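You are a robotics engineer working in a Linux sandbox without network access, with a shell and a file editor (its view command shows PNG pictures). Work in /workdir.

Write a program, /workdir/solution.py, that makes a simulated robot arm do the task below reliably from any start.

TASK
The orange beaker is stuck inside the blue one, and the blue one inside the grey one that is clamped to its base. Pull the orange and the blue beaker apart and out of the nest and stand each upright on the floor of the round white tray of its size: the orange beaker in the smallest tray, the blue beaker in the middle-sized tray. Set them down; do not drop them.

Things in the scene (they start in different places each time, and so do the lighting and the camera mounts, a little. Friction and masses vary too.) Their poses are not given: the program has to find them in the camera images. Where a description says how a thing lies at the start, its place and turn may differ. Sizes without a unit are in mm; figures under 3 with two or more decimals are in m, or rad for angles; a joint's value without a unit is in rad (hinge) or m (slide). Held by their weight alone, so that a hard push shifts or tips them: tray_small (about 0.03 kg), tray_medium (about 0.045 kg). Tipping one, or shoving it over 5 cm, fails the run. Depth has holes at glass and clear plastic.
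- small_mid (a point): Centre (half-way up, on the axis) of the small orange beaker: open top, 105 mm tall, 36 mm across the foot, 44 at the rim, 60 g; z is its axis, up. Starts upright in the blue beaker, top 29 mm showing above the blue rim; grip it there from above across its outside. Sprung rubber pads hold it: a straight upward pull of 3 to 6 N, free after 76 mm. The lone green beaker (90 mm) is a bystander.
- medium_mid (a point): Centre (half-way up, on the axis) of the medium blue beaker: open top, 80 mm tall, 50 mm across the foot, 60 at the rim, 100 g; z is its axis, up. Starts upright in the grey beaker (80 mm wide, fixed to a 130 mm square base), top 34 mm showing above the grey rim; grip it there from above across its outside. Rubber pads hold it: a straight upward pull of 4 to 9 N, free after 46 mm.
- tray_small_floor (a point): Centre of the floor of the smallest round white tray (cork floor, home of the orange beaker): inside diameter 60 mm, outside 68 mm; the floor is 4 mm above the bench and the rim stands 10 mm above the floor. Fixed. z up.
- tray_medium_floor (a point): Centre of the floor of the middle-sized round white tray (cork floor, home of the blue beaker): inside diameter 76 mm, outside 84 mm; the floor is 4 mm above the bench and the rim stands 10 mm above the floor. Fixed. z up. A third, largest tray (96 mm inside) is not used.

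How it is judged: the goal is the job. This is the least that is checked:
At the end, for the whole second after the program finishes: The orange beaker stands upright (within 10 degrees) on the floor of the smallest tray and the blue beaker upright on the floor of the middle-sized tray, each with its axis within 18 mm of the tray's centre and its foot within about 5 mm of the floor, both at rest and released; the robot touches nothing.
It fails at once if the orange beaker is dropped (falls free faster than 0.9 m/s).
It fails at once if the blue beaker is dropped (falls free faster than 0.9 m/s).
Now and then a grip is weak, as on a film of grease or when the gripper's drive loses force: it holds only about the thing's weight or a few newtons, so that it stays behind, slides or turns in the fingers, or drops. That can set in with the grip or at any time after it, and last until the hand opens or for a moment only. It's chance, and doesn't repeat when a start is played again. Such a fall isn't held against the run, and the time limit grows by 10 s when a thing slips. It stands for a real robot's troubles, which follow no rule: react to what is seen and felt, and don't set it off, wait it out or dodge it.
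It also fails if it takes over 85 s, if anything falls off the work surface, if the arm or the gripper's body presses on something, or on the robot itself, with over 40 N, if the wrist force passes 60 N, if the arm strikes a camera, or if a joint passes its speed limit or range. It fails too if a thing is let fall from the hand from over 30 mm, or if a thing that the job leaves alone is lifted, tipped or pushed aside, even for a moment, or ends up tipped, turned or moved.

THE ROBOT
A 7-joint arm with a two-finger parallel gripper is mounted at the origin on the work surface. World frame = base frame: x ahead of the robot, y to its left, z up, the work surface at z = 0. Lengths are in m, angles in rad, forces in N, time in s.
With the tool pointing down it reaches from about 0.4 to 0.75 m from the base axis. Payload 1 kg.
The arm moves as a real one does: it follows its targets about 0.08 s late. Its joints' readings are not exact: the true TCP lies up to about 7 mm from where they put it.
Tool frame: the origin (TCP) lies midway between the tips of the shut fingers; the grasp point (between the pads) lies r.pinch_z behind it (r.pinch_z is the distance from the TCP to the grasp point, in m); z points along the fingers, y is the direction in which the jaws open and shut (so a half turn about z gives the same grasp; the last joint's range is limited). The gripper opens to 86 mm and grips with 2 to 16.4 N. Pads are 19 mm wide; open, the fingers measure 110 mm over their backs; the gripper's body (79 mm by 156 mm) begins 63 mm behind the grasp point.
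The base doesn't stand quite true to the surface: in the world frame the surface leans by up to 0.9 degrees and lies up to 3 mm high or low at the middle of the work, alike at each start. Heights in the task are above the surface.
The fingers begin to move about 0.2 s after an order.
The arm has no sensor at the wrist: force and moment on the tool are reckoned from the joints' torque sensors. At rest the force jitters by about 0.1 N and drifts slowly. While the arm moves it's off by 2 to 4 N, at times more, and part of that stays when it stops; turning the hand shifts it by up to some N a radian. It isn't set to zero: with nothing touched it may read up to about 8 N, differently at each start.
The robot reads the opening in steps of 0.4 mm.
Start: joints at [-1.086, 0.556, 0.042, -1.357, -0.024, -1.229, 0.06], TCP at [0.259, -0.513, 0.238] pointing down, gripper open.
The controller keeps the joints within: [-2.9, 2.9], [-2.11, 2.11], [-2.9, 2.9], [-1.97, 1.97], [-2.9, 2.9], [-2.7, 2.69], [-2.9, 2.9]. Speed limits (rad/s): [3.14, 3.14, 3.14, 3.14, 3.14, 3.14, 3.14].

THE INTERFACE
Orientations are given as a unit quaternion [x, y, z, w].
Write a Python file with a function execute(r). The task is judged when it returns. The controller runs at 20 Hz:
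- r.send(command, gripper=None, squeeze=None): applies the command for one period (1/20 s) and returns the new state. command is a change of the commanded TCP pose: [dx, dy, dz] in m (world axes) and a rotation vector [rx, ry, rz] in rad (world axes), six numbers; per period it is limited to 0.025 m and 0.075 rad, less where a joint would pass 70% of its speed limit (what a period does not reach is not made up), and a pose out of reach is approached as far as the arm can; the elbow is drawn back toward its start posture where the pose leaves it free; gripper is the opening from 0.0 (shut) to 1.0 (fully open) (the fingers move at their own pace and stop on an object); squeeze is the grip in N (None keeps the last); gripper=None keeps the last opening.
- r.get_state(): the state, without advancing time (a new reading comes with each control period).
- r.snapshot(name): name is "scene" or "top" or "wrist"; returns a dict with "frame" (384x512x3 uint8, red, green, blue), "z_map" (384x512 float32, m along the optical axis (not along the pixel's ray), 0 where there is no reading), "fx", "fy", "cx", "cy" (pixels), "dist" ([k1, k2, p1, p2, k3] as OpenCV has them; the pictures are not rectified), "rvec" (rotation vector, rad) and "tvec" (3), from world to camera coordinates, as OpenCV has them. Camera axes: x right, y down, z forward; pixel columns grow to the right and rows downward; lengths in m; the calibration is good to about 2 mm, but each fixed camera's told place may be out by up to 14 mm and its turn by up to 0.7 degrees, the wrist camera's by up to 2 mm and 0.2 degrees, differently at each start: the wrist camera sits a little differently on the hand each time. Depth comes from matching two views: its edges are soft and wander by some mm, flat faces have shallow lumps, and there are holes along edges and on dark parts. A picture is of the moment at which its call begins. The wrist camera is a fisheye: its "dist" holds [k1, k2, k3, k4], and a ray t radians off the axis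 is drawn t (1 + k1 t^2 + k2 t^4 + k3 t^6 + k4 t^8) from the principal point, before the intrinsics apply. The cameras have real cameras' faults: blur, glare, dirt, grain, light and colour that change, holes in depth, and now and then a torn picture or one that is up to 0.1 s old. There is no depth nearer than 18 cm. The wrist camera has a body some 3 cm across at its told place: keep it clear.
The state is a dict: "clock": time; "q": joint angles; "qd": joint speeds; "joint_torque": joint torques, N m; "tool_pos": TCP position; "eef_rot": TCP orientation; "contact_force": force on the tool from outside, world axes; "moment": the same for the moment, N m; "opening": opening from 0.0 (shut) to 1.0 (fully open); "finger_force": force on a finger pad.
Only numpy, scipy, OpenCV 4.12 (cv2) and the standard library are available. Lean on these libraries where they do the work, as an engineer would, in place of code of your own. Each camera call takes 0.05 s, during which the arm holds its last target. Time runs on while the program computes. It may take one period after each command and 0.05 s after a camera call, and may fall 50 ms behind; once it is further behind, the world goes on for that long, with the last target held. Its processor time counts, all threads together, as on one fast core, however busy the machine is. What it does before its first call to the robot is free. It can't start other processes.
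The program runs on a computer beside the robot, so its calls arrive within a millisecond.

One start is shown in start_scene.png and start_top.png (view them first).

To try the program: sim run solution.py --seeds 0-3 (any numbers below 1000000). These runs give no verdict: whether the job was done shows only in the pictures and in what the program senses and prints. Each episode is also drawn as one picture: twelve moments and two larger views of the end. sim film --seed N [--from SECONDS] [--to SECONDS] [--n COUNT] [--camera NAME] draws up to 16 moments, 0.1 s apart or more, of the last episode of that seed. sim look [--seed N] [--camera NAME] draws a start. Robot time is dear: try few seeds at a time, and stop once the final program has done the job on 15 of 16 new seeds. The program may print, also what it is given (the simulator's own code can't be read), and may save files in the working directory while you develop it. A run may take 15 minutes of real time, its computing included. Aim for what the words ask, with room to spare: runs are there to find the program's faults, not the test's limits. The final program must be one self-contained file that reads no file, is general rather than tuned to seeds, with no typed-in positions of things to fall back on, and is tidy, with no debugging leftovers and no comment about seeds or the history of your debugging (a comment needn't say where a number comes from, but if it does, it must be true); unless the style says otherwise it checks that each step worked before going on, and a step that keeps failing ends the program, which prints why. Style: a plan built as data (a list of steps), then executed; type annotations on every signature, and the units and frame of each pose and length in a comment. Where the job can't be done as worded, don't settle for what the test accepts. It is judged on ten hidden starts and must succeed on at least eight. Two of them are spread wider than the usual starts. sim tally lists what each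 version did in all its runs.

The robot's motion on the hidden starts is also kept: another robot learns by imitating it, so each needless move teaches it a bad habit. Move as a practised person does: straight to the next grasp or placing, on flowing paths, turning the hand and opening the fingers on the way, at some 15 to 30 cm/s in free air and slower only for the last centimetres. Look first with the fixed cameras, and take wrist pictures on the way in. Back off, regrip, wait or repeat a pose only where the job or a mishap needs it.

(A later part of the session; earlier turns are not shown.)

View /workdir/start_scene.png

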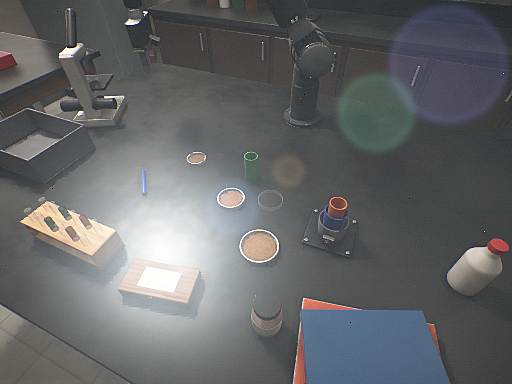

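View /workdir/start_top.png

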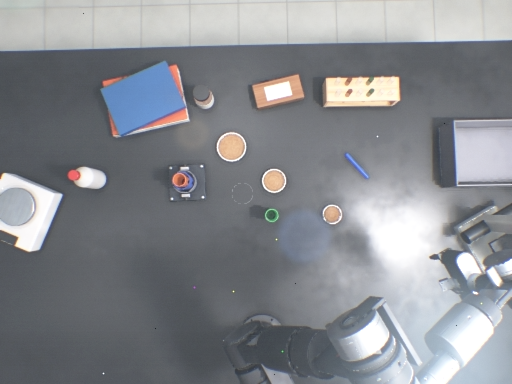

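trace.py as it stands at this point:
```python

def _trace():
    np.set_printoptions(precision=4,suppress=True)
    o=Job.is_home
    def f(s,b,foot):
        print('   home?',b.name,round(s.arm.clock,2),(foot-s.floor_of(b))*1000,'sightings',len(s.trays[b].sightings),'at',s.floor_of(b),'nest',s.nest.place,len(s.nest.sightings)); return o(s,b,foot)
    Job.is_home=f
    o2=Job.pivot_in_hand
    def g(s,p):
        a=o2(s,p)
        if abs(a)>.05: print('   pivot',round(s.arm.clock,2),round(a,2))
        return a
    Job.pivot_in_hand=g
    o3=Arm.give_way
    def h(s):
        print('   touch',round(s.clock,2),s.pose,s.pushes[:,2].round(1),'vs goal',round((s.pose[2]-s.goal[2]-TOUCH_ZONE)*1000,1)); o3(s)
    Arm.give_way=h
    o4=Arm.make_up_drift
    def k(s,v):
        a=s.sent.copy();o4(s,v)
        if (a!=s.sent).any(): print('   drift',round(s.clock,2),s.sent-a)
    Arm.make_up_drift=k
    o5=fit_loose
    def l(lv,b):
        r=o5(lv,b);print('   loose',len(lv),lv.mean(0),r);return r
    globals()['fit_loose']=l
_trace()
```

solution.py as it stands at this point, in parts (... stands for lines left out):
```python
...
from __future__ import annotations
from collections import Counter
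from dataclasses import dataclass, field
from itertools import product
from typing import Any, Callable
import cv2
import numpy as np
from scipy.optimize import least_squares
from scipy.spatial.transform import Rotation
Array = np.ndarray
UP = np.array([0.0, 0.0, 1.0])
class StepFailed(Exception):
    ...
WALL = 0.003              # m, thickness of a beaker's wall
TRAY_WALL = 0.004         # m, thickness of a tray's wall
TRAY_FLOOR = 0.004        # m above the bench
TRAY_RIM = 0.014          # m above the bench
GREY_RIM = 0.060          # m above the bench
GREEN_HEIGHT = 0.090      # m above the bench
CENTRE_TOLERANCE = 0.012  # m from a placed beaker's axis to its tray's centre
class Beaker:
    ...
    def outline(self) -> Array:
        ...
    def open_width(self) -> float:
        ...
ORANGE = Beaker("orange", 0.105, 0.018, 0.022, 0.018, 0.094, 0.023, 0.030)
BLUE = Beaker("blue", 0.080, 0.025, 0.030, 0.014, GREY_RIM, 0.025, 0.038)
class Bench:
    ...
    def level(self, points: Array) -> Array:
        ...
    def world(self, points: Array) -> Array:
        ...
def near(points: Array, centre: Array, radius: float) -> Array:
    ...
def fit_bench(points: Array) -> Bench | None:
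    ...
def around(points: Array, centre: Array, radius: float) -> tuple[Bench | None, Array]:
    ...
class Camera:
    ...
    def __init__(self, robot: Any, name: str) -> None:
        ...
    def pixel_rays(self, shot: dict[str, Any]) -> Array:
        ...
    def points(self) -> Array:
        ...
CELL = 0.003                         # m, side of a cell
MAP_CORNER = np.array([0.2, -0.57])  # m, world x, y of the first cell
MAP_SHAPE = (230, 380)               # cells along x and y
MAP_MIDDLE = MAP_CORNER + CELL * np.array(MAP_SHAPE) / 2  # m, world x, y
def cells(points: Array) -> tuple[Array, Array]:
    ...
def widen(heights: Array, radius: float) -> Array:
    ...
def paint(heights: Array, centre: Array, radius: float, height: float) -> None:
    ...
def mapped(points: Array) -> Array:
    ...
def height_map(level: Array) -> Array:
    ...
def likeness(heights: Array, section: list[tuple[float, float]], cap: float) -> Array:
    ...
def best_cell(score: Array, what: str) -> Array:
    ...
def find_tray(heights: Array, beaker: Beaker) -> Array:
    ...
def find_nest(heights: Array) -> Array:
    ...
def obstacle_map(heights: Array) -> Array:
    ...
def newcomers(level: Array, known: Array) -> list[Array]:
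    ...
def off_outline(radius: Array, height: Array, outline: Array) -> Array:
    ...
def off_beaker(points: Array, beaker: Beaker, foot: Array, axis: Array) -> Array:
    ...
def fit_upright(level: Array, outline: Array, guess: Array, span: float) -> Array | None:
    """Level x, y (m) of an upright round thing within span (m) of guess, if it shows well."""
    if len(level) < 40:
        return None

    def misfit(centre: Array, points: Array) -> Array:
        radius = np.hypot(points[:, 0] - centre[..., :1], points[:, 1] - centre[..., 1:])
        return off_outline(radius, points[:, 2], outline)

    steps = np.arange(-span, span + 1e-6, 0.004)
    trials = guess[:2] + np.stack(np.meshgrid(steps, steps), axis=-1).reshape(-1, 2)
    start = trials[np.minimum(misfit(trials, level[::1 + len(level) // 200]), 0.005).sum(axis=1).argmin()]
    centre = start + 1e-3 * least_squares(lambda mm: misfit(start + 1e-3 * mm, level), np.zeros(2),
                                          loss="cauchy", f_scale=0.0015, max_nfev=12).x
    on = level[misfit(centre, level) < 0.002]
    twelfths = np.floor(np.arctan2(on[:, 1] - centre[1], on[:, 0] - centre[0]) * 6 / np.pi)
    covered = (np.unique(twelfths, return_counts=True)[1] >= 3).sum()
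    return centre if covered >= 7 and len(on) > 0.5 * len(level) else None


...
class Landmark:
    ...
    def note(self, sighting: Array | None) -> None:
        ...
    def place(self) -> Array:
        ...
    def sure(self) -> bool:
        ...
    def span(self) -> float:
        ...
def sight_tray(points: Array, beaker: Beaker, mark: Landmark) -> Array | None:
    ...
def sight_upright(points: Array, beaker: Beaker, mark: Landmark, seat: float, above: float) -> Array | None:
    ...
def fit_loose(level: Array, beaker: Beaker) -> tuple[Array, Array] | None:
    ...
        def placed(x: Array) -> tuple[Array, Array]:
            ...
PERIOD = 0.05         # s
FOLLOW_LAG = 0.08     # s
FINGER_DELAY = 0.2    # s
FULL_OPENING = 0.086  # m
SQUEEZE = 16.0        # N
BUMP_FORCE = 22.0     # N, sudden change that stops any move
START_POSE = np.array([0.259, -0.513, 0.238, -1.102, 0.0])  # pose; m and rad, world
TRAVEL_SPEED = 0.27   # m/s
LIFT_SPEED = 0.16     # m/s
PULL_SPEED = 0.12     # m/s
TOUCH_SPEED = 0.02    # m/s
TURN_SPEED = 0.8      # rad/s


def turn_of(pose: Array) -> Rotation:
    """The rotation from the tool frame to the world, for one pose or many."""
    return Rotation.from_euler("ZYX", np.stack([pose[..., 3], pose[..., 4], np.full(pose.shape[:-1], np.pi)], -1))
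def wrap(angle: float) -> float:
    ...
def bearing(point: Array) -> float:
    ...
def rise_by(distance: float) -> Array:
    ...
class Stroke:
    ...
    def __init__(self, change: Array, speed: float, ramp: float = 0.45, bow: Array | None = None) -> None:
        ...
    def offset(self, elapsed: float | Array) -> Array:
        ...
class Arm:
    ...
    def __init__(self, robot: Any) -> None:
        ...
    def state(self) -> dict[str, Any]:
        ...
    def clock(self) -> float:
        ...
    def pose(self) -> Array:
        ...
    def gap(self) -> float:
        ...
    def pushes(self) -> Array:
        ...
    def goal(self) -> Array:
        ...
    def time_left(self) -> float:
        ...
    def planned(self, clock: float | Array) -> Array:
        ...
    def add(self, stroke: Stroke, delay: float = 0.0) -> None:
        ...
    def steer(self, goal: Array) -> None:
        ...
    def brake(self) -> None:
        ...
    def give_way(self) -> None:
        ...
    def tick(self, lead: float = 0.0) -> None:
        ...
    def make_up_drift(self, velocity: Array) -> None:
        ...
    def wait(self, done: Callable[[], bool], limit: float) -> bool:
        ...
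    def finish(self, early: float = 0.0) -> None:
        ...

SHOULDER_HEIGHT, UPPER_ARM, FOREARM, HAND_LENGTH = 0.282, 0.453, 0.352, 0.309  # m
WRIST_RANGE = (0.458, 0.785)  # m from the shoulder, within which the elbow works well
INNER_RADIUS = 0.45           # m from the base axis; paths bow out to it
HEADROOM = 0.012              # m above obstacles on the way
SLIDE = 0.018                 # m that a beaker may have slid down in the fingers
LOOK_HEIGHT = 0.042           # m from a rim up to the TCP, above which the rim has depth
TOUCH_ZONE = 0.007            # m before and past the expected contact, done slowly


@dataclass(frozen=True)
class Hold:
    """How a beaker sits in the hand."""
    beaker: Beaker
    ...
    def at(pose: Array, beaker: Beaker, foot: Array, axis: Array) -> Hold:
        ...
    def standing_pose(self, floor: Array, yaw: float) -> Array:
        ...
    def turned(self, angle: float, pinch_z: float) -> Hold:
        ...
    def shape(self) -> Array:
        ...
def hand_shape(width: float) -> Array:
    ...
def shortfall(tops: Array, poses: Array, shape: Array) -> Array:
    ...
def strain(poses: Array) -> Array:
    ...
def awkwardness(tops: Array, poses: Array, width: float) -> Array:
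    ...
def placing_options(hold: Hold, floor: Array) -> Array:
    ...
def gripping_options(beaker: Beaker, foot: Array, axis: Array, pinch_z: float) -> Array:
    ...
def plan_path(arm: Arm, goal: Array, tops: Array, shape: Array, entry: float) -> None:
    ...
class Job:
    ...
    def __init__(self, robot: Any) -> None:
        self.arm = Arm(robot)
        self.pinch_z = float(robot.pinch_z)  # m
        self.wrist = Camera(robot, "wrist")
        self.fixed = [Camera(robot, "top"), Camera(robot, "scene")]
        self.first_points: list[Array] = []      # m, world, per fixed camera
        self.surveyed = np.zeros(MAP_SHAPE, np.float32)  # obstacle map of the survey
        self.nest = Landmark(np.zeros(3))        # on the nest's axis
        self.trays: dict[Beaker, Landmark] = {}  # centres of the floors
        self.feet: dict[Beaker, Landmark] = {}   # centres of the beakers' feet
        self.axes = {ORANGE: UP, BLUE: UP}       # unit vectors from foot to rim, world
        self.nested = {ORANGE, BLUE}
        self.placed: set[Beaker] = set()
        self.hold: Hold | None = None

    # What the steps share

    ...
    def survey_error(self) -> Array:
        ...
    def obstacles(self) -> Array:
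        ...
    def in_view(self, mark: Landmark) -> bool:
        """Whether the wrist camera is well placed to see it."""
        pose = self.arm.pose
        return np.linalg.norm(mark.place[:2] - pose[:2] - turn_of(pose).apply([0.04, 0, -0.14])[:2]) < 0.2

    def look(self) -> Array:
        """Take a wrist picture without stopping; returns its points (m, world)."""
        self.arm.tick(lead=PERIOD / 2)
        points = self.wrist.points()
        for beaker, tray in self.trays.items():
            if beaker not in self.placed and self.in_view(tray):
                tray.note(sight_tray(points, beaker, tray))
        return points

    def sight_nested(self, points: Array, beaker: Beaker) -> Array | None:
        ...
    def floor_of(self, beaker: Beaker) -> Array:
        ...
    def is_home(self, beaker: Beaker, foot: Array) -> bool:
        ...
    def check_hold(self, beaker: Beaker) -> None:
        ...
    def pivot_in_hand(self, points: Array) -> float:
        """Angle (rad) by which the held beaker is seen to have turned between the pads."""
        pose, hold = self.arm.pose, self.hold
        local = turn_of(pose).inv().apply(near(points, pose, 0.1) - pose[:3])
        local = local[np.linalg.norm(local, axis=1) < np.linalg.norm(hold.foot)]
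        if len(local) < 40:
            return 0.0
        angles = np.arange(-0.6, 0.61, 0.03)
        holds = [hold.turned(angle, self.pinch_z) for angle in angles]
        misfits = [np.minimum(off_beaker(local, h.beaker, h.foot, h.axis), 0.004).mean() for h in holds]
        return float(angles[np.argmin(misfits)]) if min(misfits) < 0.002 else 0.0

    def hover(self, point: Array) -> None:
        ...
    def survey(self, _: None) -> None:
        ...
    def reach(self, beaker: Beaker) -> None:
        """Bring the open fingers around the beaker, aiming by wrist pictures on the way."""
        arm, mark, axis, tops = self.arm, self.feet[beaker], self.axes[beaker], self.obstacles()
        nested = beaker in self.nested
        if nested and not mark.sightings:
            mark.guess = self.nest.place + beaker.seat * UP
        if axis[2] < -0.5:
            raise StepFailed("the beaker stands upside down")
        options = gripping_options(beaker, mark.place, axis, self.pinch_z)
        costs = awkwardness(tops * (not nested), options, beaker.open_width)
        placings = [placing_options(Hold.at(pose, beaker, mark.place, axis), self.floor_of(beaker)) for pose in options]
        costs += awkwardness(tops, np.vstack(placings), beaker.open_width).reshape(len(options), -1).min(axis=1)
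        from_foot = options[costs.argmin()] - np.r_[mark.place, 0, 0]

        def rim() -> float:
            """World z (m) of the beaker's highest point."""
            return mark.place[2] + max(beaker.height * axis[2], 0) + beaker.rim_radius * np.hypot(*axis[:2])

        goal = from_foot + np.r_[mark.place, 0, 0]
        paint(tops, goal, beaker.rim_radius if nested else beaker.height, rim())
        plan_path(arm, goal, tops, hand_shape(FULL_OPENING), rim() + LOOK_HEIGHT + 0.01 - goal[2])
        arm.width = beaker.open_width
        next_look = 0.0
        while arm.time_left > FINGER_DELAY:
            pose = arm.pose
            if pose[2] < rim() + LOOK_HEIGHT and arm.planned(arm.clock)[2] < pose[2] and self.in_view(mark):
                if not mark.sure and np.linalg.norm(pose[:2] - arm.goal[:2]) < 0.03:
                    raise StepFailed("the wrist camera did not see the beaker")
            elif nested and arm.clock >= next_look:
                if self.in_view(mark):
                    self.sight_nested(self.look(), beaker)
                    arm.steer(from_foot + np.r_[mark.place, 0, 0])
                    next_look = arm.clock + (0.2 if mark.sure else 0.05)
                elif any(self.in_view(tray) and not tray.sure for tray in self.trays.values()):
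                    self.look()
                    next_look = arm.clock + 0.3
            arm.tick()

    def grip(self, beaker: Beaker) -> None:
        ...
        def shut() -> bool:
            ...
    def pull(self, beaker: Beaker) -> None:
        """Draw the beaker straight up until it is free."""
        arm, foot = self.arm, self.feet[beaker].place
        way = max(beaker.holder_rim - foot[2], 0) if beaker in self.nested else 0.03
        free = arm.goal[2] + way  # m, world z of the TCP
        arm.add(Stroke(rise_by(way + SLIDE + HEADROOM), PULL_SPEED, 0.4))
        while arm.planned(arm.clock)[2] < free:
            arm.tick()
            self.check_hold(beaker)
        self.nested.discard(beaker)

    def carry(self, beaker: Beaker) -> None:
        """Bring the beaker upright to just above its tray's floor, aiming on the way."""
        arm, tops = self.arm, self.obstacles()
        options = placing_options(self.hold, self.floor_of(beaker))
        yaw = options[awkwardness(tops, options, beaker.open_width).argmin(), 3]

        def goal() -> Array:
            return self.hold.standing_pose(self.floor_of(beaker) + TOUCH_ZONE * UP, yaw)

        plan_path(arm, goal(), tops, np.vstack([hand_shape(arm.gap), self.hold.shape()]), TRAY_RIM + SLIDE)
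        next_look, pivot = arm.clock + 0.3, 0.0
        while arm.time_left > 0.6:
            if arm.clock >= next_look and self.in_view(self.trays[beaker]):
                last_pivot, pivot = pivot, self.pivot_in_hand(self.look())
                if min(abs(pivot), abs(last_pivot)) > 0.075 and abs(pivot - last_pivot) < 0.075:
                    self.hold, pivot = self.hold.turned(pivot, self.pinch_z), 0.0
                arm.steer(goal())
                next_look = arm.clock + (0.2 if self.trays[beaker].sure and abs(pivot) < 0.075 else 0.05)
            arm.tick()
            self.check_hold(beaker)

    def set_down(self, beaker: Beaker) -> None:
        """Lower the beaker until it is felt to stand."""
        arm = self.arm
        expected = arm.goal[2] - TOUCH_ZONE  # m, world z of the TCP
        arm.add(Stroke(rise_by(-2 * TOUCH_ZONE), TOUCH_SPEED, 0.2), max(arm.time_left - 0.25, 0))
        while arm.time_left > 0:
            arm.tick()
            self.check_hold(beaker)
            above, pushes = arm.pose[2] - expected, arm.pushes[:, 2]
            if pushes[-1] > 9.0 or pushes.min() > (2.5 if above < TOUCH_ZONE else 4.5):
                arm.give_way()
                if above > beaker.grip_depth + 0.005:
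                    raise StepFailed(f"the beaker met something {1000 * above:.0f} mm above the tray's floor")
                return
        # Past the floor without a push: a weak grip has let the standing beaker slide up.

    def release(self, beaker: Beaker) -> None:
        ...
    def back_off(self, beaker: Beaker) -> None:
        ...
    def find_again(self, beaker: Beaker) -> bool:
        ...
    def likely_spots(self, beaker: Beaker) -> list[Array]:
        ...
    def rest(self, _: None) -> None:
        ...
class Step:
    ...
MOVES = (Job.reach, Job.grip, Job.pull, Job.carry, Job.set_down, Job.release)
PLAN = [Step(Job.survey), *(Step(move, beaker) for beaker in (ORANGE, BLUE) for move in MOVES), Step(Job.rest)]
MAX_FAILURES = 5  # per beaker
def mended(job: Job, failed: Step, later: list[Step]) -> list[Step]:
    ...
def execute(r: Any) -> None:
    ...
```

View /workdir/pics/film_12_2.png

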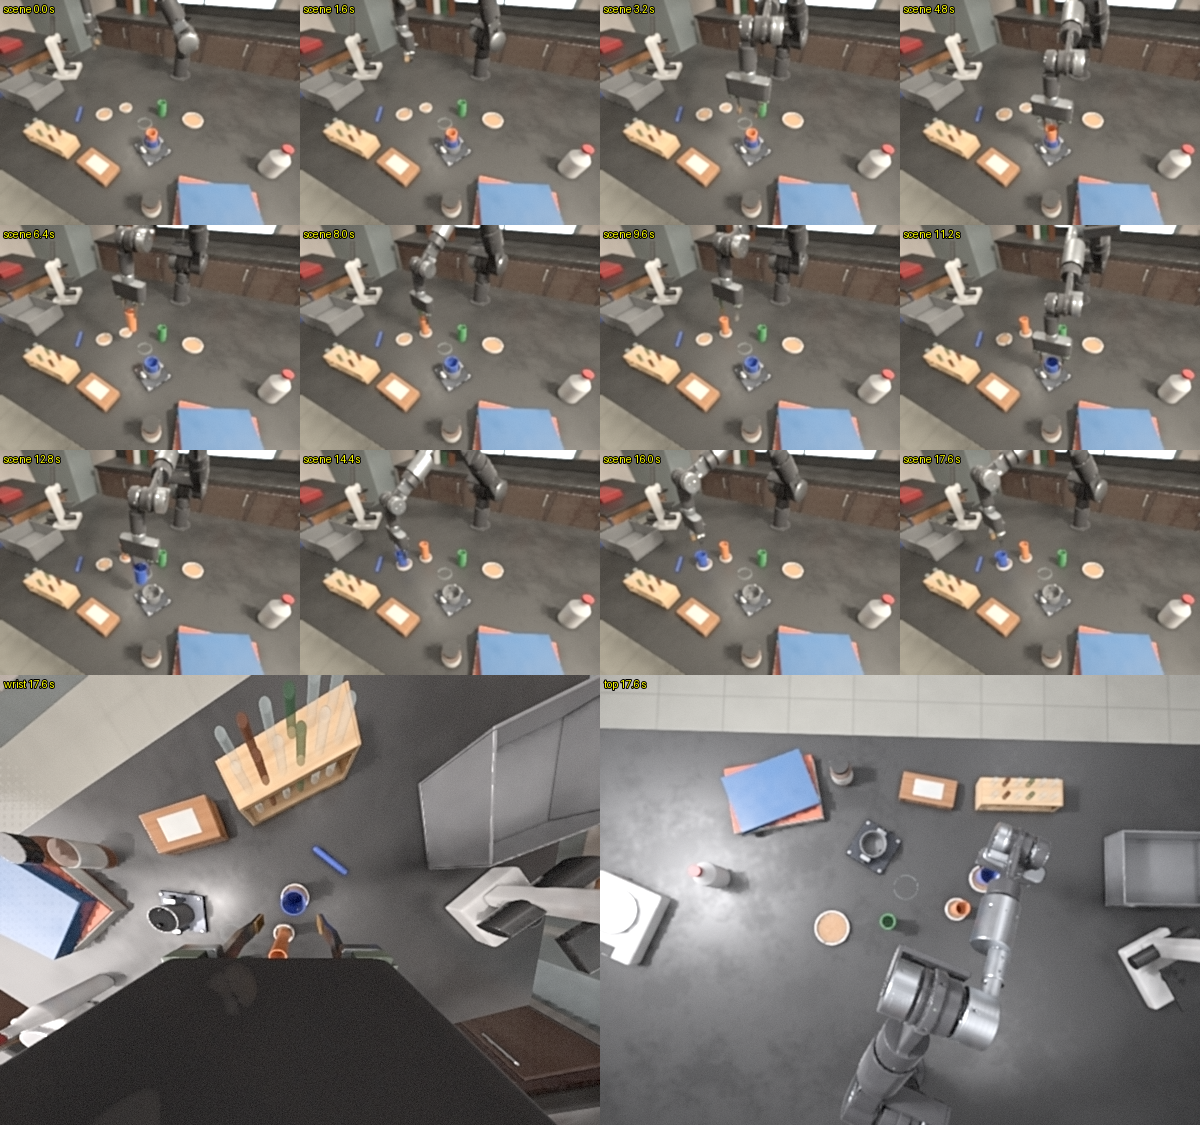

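```bash
cd /workdir; cat > an.py <<'E'
import pickle,sys,time
from solution import *
import solution
np.set_printoptions(precision=1,suppress=True,linewidth=200)
class Rb:
    def __init__(s,d): s.d=d
    def snapshot(s,n): return s.d
ims=[]
for tag,trs in(('25378_13713',([.4857,-.1667],[.5843,-.25])),('25378_13715',([.3825,.2488],[.4882,-.2976])),('25016_9280',([.5245,-.3198],[.541,.365])),('25014_9279',([.617,.061],[.547,-.283]))):
  d=pickle.load(open(f'data/r_{tag}.pkl','rb'));print(tag)
  for n,st,s in d['pics'][2:]:
    P=Camera(Rb(s),'wrist').points();gap=st['opening']*.086
    Rt=Rotation.from_quat(st['eef_rot'])
    if st['finger_force']>5:
        b=ORANGE if gap<.05 else BLUE; tr=np.array(trs[b is BLUE])
        L=Rt.inv().apply(near(P,st['tool_pos'],.1)-st['tool_pos']);hang=b.height-b.grip_depth;L=L[np.linalg.norm(L,axis=1)<hang]
        h=Hold(b,np.array([0,0,hang]),-UP);an=np.arange(-.3,.3,.01)
        m=[np.minimum(off_beaker(L,b,k.foot,k.axis),.004).mean() for k in(h.turned(a,.0115) for a in an)]
        bench,lv=around(P,tr,b.tray_radius+.016);rim=lv[(lv[:,2]>.008)&(lv[:,2]<.019)]
        cov=(np.unique(np.floor(np.arctan2(rim[:,1]-tr[1],rim[:,0]-tr[0])*6/np.pi),return_counts=True)[1]>=3).sum()
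        r=sight_tray(P,b,Landmark(np.r_[tr,0]))
        print('%.2f'%st['clock'],b.name,'tray in tool',Rt.inv().apply(np.r_[tr,0]-st['tool_pos'])*1000,len(rim),cov,None if r is None else r*1000,'pivot %.2f %.1f n%d'%(an[np.argmin(m)],min(m)*1000,len(L)))
  n,st,s=d['pics'][-1];P=Camera(Rb(s),'wrist').points();tr=np.array(trs[1]);bench,lv=around(P,tr,.06)
  im=np.zeros((480,480,3),np.uint8)
  for p in lv: cv2.circle(im,(int(240+(p[0]-tr[0])*4000),int(240+(p[1]-tr[1])*4000)),2,(60,60,60) if p[2]<.008 else (255,255,255) if p[2]<.019 else (255,int(p[2]*3000),0),-1)
  cv2.circle(im,(240,240),160,(0,0,255));cv2.circle(im,(240,240),120,(0,255,0));ims.append(im)
cv2.imwrite('v.png',np.hstack(ims))
E
python3 an.py
```

View /workdir/v.png

```text
25378_13713
6.30 orange tray in tool [-83.1 136.4 209.5] 95 12 [ 485.2 -166.7    3.1] pivot 0.02 0.8 n133
6.60 orange tray in tool [-35.5  69.8 192.8] 123 12 [ 485.8 -166.7    2.3] pivot 0.02 0.7 n133
13.25 blue tray in tool [-22.7 172.2 147.8] 188 12 [ 583.2 -251.2    1. ] pivot 0.07 0.6 n241
13.55 blue tray in tool [ -1.4  93.  147.9] 199 12 [ 583.6 -249.9    0.7] pivot 0.07 0.6 n232
13.85 blue tray in tool [ -0.4  17.6 134.8] 134 8 [ 584.7 -249.9    0.6] pivot 0.07 0.6 n245
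25378_13715
6.09 orange tray in tool [-122.9 -109.7  208.5] 0 0 None pivot 0.04 0.7 n105
6.24 orange tray in tool [-98.6 -87.9 207. ] 0 0 None pivot 0.05 1.0 n113
6.39 orange tray in tool [-68.8 -61.7 198.1] 0 0 None pivot 0.05 0.8 n110
6.54 orange tray in tool [-38.9 -33.6 178.1] 0 0 None pivot 0.05 1.0 n119
13.24 blue tray in tool [ -6.9 180.6 147.4] 197 12 [ 487.3 -297.9    0.2] pivot 0.08 1.0 n123
13.54 blue tray in tool [ 10.6  97.4 149.9] 202 12 [ 488.2 -297.6    0.1] pivot 0.06 0.8 n211
13.84 blue tray in tool [  5.8  18.5 132.4] 150 9 [ 489.3 -296.4    0.5] pivot 0.06 0.8 n213
25016_9280
4.77 orange tray in tool [-159.6  270.9  131.8] 105 12 [ 522.6 -321.5    1.4] pivot 0.08 2.6 n276
5.17 orange tray in tool [-160.   270.6  182.2] 86 12 [ 524.4 -322.8    1.3] pivot 0.02 1.0 n113
5.52 orange tray in tool [-124.6  242.8  213.4] 86 12 [ 522.5 -320.4    0.8] pivot 0.02 0.9 n127
5.92 orange tray in tool [-51.  154.6 215.6] 108 12 [ 523.6 -320.8   -0.1] pivot 0.02 0.9 n113
6.27 orange tray in tool [-14.4  65.5 189.1] 123 12 [ 524.5 -319.8   -0.4] pivot 0.02 0.9 n101
6.67 orange tray in tool [ -4.9  -0.8 126.9] 106 8 [ 525.9 -318.8   -0.3] pivot 0.01 1.0 n115
7.97 orange tray in tool [-2.8 -1.7 82.1] 160 8 [ 525.5 -319.5   -0. ] pivot 0.00 2.5 n252
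12.32 blue tray in tool [-198.5 -410.1  107.1] 0 0 None pivot 0.09 0.8 n182
12.72 blue tray in tool [-169.  -388.3  156.8] 45 6 None pivot 0.03 0.8 n176
13.12 blue tray in tool [ -79.4 -302.8  187.8] 115 12 [542.1 368.8   4.2] pivot 0.03 0.8 n180
13.52 blue tray in tool [ -21.6 -201.7  188. ] 143 12 [541.6 368.3   2.8] pivot 0.04 0.9 n164
13.92 blue tray in tool [ -1.8 -96.2 185.9] 107 7 [541.  365.8   2.5] pivot 0.04 0.9 n164
14.32 blue tray in tool [ -3.7  -5.  125.7] 127 7 [541.1 364.9   2.5] pivot 0.02 0.8 n167
15.77 blue tray in tool [-2.7 -0.7 57.1] 228 9 None pivot 0.06 0.9 n158
25014_9279
5.17 orange tray in tool [ 70.5 176.2 129.3] 171 12 [617.1  59.6   0.7] pivot 0.08 2.6 n310
5.52 orange tray in tool [ 68.  176.  173.8] 128 11 [616.7  59.1   0.6] pivot 0.08 0.9 n126
5.92 orange tray in tool [ 56.7 137.5 216.8] 118 12 [616.3  60.7   0.7] pivot 0.08 0.9 n121
6.27 orange tray in tool [ 28.9  46.2 179.3] 97 10 [617.7  61.6   1.4] pivot 0.08 0.8 n111
7.92 orange tray in tool [-2.7 -2.5 83.6] 159 7 [617.9  62.4   2. ] pivot 0.07 2.4 n252
11.77 blue tray in tool [-121.5  468.5  104.3] 0 0 None pivot 0.05 0.6 n234
12.17 blue tray in tool [-93.8 446.7 152.8] 0 0 None pivot 0.06 0.6 n239
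12.57 blue tray in tool [ -6.6 349.8 184.9] 63 7 [ 544.3 -286.5    0.4] pivot 0.06 0.6 n228
12.97 blue tray in tool [ 40.1 238.6 189.2] 145 12 [ 544.6 -284.5   -0.5] pivot 0.06 0.6 n243
13.37 blue tray in tool [ 45.8 125.1 186.6] 162 12 [ 546.1 -283.2   -0.2] pivot 0.06 0.7 n237
13.77 blue tray in tool [ 17.   17.3 134.3] 160 10 [ 547.2 -283.     0.5] pivot 0.06 0.6 n237
15.32 blue tray in tool [-5.3 -0.1 56.1] 253 10 [ 548.4 -283.4    0.9] pivot -0.02 0.5 n252
```

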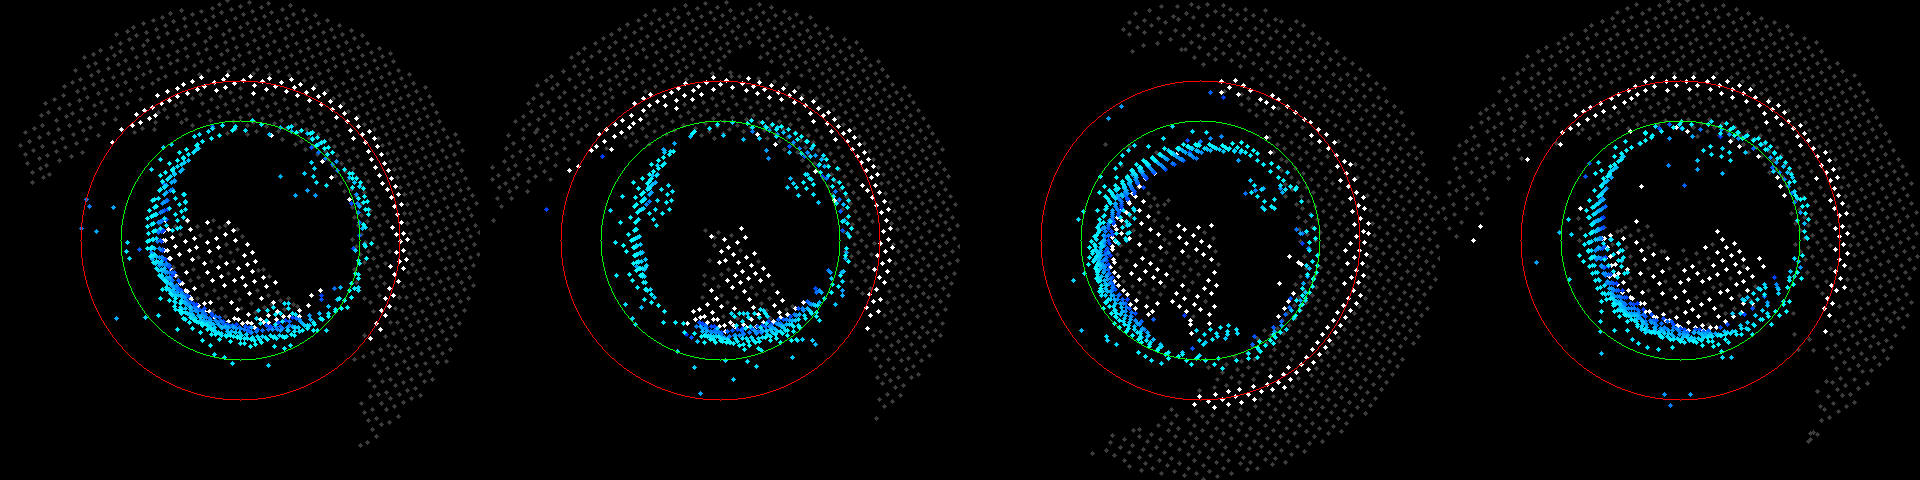

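```bash
cd /workdir; cat > ed.py <<'E'
s=open('solution.py').read()
def rep(a,b):
    global s
    assert s.count(a)==1,(s.count(a),a)
    s=s.replace(a,b)
def save(): open('solution.py','w').write(s)
E
cat > e1.py <<'E'
from ed import *
rep("covered >= 7","covered >= 6")
rep("TOUCH_SPEED = 0.02    # m/s","TOUCH_SPEED = 0.015   # m/s")
rep("TOUCH_ZONE = 0.007 ","TOUCH_ZONE = 0.005 ")
rep('''        """Whether the wrist camera is well placed to see it."""
        pose = self.arm.pose
        return np.linalg.norm(mark.place[:2] - pose[:2] - turn_of(pose).apply([0.04, 0, -0.14])[:2]) < 0.2
''','''        """Whether it is near the hand, and not behind the fingers as the wrist camera sees them."""
        pose = self.arm.pose
        offset = mark.place - pose[:3]  # m, world
        x, y, _ = turn_of(pose * (1, 1, 1, 1, 0)).inv().apply(offset)  # m, upright tool
        return np.hypot(x - 0.04, y) < 0.2 and x > -0.03 - max(0.5 * y, -0.15 * y)
''')
rep('''        points = self.wrist.points()
        for beaker, tray in self.trays.items():
            if beaker not in self.placed and self.in_view(tray):
                tray.note(sight_tray(points, beaker, tray))
''','''        self.look_pose = self.arm.pose
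        points = self.wrist.points()
        for beaker, tray in self.trays.items():
            if beaker not in self.placed and self.in_view(tray):
                tray.note(sight_tray(points, beaker, tray))
''')
rep('''        self.hold: Hold | None = None

''','''        self.hold: Hold | None = None
        self.look_pose = START_POSE              # pose at the last wrist picture

''')
rep("pose, hold = self.arm.pose, self.hold","pose, hold = self.look_pose, self.hold")
rep("near(points, pose, 0.1) - pose[:3])","near(points, pose, 0.1) - pose[:3]).reshape(-1, 3)")
rep('''        angles = np.arange(-0.6, 0.61, 0.03)
        holds = [hold.turned(angle, self.pinch_z) for angle in angles]
        misfits = [np.minimum(off_beaker(local, h.beaker, h.foot, h.axis), 0.004).mean() for h in holds]
        return float(angles[np.argmin(misfits)]) if min(misfits) < 0.002 else 0.0
''','''
        def misfit(angle: float) -> float:
            turned = hold.turned(angle, self.pinch_z)
            return np.minimum(off_beaker(local, hold.beaker, turned.foot, turned.axis), 0.004).mean()

        rough = min(np.arange(-10, 11) * 0.08, key=misfit)
        angle = min(rough + np.arange(-4, 5) * 0.015, key=misfit)
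        return angle if misfit(angle) < 0.0015 and abs(angle) > 0.02 else 0.0
''')
rep('''            mark.guess = self.nest.place + beaker.seat * UP
''','''            mark.guess = self.nest.place + beaker.seat * UP
            mark.note(mark.guess if self.nest.sure else None)
''')
rep("rim() + LOOK_HEIGHT + 0.01 - goal[2])","rim() + LOOK_HEIGHT + 0.02 - goal[2])")
rep('''            if pose[2] < rim() + LOOK_HEIGHT and arm.planned(arm.clock)[2] < pose[2] and self.in_view(mark):
                if not mark.sure and np.linalg.norm(pose[:2] - arm.goal[:2]) < 0.03:
''','''            if pose[2] < rim() + LOOK_HEIGHT and np.linalg.norm(pose[:2] - arm.goal[:2]) < 0.03:
                if not mark.sure:
''')
rep("(0.2 if mark.sure else 0.05)","(0.22 if mark.sure else 0.08)")
rep("PULL_SPEED, 0.4))","PULL_SPEED, 0.55))")
a=s.index("        plan_path(arm, goal(), tops, np.vstack"); b=s.index("    def set_down")
import ed
ed.s=ed.s[:ed.s.index("        plan_path(arm, goal(), tops, np.vstack")]+'''        # A tray not yet seen may show only from straight above, so then come down from higher up.
        entry = TRAY_RIM + SLIDE if tray.sure else 0.07
        plan_path(arm, goal(), tops, np.vstack([hand_shape(arm.gap), self.hold.shape()]), entry)
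        next_look, looked = arm.clock + 0.3, False
        while arm.time_left > 0.5:
            if arm.clock >= next_look and (self.in_view(tray) or not looked):
                self.hold = self.hold.turned(self.pivot_in_hand(self.look()), self.pinch_z)
                arm.steer(goal())
                next_look, looked = arm.clock + (0.27 if tray.sure else 0.12), True
            arm.tick()
            self.check_hold(beaker)

'''+ed.s[ed.s.index("    def set_down"):]
rep('''        arm, tops = self.arm, self.obstacles()
        options = placing''','''        arm, tray, tops = self.arm, self.trays[beaker], self.obstacles()
        options = placing''')
rep('''        arm.add(Stroke(rise_by(-2 * TOUCH_ZONE), TOUCH_SPEED, 0.2)''','''        arm.add(Stroke(rise_by(-2.5 * TOUCH_ZONE), TOUCH_SPEED, 0.2)''')
rep('''            if pushes[-1] > 9.0 or pushes.min() > (2.5 if above < TOUCH_ZONE else 4.5):
''','''            felt = 2.2 if above < TOUCH_ZONE else 4.5  # N; the reading is rougher at speed
            if pushes.min() > felt or pushes[-1] > 2 * felt:
''')
rep("# m before and past the expected contact, done slowly","# m before the expected contact, done slowly")
save()
E
python3 e1.py; sed -i 's/abs(a)>.05/abs(a)>.0/; s/s.goal\[2\]-TOUCH_ZONE/s.goal[2]-1.5*TOUCH_ZONE/' trace.py; cat solution.py harness.py trace.py > dev.py; sim run dev.py --seeds 3-10
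```

```text
seed 3: ran (18.05 s, 0.2 s of it while the program computed)
  peaks (forces smoothed over 0.04 s; joint_speed as a share of its limit): {'wrist_N': 12.06, 'joint_speed': 0.38}
  printed:
       pivot 7.05 -0.1
       drift 7.6 [0.0014 0.0015 0.0027 0.     0.    ]
       touch 8.05 [ 0.3834  0.248   0.0823  0.5826 -0.099 ] [1.6 7.8] vs goal -3.0
       home? orange 9.2 [ 4.2599  0.3566 -0.2173] sightings 2 at [0.3823 0.2489 0.0034] nest [0.6094 0.1527 0.    ] 4
       pivot 12.65 0.08
       touch 15.15 [ 0.4859 -0.2973  0.052  -0.5427  0.0806] [2.4 4.4] vs goal 0.1
       home? blue 16.3 [ 1.3265 -2.7963  0.2194] sightings 5 at [ 0.4887 -0.2981  0.0005] nest [0.6087 0.1519 0.    ] 8
    16.7 s: both beakers were seen standing in their trays.
    saved 25509_17092 cpu [0.194 0.04  0.034 0.033 0.021 0.021] pics 20
seed 4: ran (17.85 s, 0.15 s of it while the program computed)
  peaks (forces smoothed over 0.04 s; joint_speed as a share of its limit): {'wrist_N': 9.62, 'joint_speed': 0.33}
  printed:
       touch 8.3 [ 0.4723 -0.1763  0.0808 -0.3521  0.0018] [3.5 8.3] vs goal -0.4
       home? orange 9.4 [ 2.5283 -1.7366 -0.0662] sightings 6 at [ 0.4749 -0.175  -0.0004] nest [0.5455 0.179  0.    ] 3
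       pivot 13.35 0.1
       touch 15.05 [0.6935 0.0554 0.056  0.0791 0.0915] [3.3 3.3] vs goal 1.7
       home? blue 16.15 [-0.2193  0.1533  0.3867] sightings 13 at [ 0.693   0.0568 -0.0011] nest [0.5458 0.1788 0.    ] 6
    16.6 s: both beakers were seen standing in their trays.
    saved 25502_17094 cpu [0.194 0.04  0.03  0.028 0.023 0.022] pics 19
seed 5: ran (17.78 s, 0.18 s of it while the program computed)
  peaks (forces smoothed over 0.04 s; joint_speed as a share of its limit): {'wrist_N': 8.71, 'joint_speed': 0.18}
  printed:
       touch 7.93 [ 0.5218 -0.2834  0.0819 -0.4974 -0.    ] [2.6 5.7] vs goal 0.1
       home? orange 8.98 [ 1.1778 -0.2695  0.0623] sightings 5 at [ 0.5219 -0.2828 -0.0001] nest [0.5686 0.0726 0.    ] 4
       pivot 12.88 0.05
       pivot 13.33 0.04
       touch 14.93 [0.4762 0.2708 0.0598 0.5247 0.0842] [4.3 6.3] vs goal 0.9
       home? blue 16.03 [ 0.9612  0.9495 -0.1017] sightings 4 at [0.4766 0.2708 0.0028] nest [0.5691 0.073  0.    ] 7
    16.4 s: both beakers were seen standing in their trays.
    saved 25504_17095 cpu [0.178 0.044 0.031 0.028 0.028 0.02 ] pics 20
seed 6: ran (16.9 s, 0.15 s of it while the program computed)
  peaks (forces smoothed over 0.04 s; joint_speed as a share of its limit): {'wrist_N': 8.54, 'joint_speed': 0.35}
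  printed:
       touch 7.25 [ 0.7016 -0.0039  0.0838 -0.0058  0.0007] [3.7 4.1] vs goal 1.2
       home? orange 8.3 [ 3.9243 -2.2155  0.2338] sightings 7 at [ 0.7021 -0.0007  0.0017] nest [0.5361 0.0907 0.    ] 4
       pivot 11.6 0.12
       touch 14.15 [ 0.4715 -0.3543  0.0599 -0.6415  0.1121] [3.2 4.9] vs goal 1.7
       home? blue 15.2 [-0.9799  0.8311  0.3722] sightings 5 at [ 0.4711 -0.3541  0.0019] nest [0.5365 0.091  0.    ] 6
    15.6 s: both beakers were seen standing in their trays.
    saved 25500_17093 cpu [0.184 0.04  0.035 0.028 0.024 0.023] pics 18
seed 7: ran (18.37 s, 0.17 s of it while the program computed)
  peaks (forces smoothed over 0.04 s; joint_speed as a share of its limit): {'wrist_N': 10.49, 'joint_speed': 0.27}
  printed:
       touch 8.12 [ 0.4728  0.2766  0.0861  0.5401 -0.0005] [3.1 8. ] vs goal -0.6
       home? orange 9.18 [-0.5855  1.4286 -0.0283] sightings 4 at [0.4726 0.2767 0.0039] nest [ 0.6757 -0.089   0.    ] 4
       pivot 13.28 0.15
       touch 15.53 [ 0.4171 -0.1978  0.0601 -0.4424  0.1446] [0.4 6. ] vs goal 1.0
       home? blue 16.62 [-3.3348  4.0187 -0.1469] sightings 3 at [ 0.4176 -0.1973  0.0031] nest [ 0.6746 -0.0888  0.    ] 7
    17.0 s: both beakers were seen standing in their trays.
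    saved 25538_20696 cpu [0.178 0.036 0.031 0.028 0.027 0.026] pics 18
seed 8: ran (17.48 s, 0.13 s of it while the program computed)
  peaks (forces smoothed over 0.04 s; joint_speed as a share of its limit): {'wrist_N': 7.96, 'joint_speed': 0.37}
  printed:
       touch 8.03 [0.4364 0.2261 0.0847 0.484  0.001 ] [0.3 4.7] vs goal -0.4
       home? orange 9.08 [0.2853 1.8953 0.0526] sightings 2 at [0.4361 0.2261 0.0034] nest [0.6437 0.1789 0.    ] 4
       pivot 12.48 0.05
       touch 14.73 [ 0.6412 -0.1347  0.0561 -0.2086  0.0478] [2.1 5.8] vs goal -0.2
       home? blue 15.78 [2.4707 0.8207 0.0471] sightings 6 at [ 0.6403 -0.1342  0.0006] nest [0.6434 0.179  0.    ] 9
    16.2 s: both beakers were seen standing in their trays.
    saved 25539_20782 cpu [0.176 0.037 0.034 0.032 0.022 0.022] pics 21
seed 9: ran (16.62 s, 0.12 s of it while the program computed)
  peaks (forces smoothed over 0.04 s; joint_speed as a share of its limit): {'wrist_N': 6.11, 'joint_speed': 0.22}
  printed:
       touch 6.97 [ 0.5453 -0.2877  0.084  -0.4864 -0.0027] [4.1 4.8] vs goal -0.7
       home? orange 8.07 [ 0.0756 -0.1682 -0.1513] sightings 7 at [ 0.5445 -0.286   0.0013] nest [ 0.6737 -0.1411  0.    ] 4
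       pivot 11.38 0.1
       touch 13.82 [0.5871 0.178  0.0597 0.3029 0.0923] [3. 4.] vs goal 0.3
       home? blue 14.93 [ 0.1375 -0.2114 -0.1103] sightings 4 at [0.5866 0.1776 0.0032] nest [ 0.6736 -0.1403  0.    ] 8
    15.3 s: both beakers were seen standing in their trays.
    saved 25542_21052 cpu [0.175 0.042 0.04  0.029 0.025 0.025] pics 21
seed 10: ran (16.89 s, 0.14 s of it while the program computed)
  peaks (forces smoothed over 0.04 s; joint_speed as a share of its limit): {'wrist_N': 9.05, 'joint_speed': 0.22}
  printed:
       touch 6.79 [ 0.571   0.0775  0.0835  0.1388 -0.0046] [3.5 7.3] vs goal 0.3
       home? orange 7.84 [1.4155 0.5466 0.1881] sightings 4 at [0.5684 0.0776 0.    ] nest [ 0.3798 -0.2731  0.    ] 3
       pivot 11.89 0.12
       touch 14.19 [0.4982 0.2065 0.0658 0.3929 0.1138] [-0.7  9.8] vs goal 7.7
       home? blue 15.19 [4.2556 0.7627 0.1029] sightings 5 at [0.4973 0.2056 0.0015] nest [ 0.3779 -0.2724  0.    ] 6
    15.6 s: both beakers were seen standing in their trays.
    saved 25547_21505 cpu [0.189 0.044 0.035 0.029 0.027 0.025] pics 18
seed 3 drawn, picture: /workdir/pics/film_20_3.png
seed 4 drawn, picture: /workdir/pics/film_20_4.png
seed 5 drawn, picture: /workdir/pics/film_20_5.png
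seed 6 drawn, picture: /workdir/pics/film_20_6.png
seed 7 drawn, picture: /workdir/pics/film_20_7.png
seed 8 drawn, picture: /workdir/pics/film_20_8.png
seed 9 drawn, picture: /workdir/pics/film_20_9.png
seed 10 drawn, picture: /workdir/pics/film_20_10.png
8 run
```

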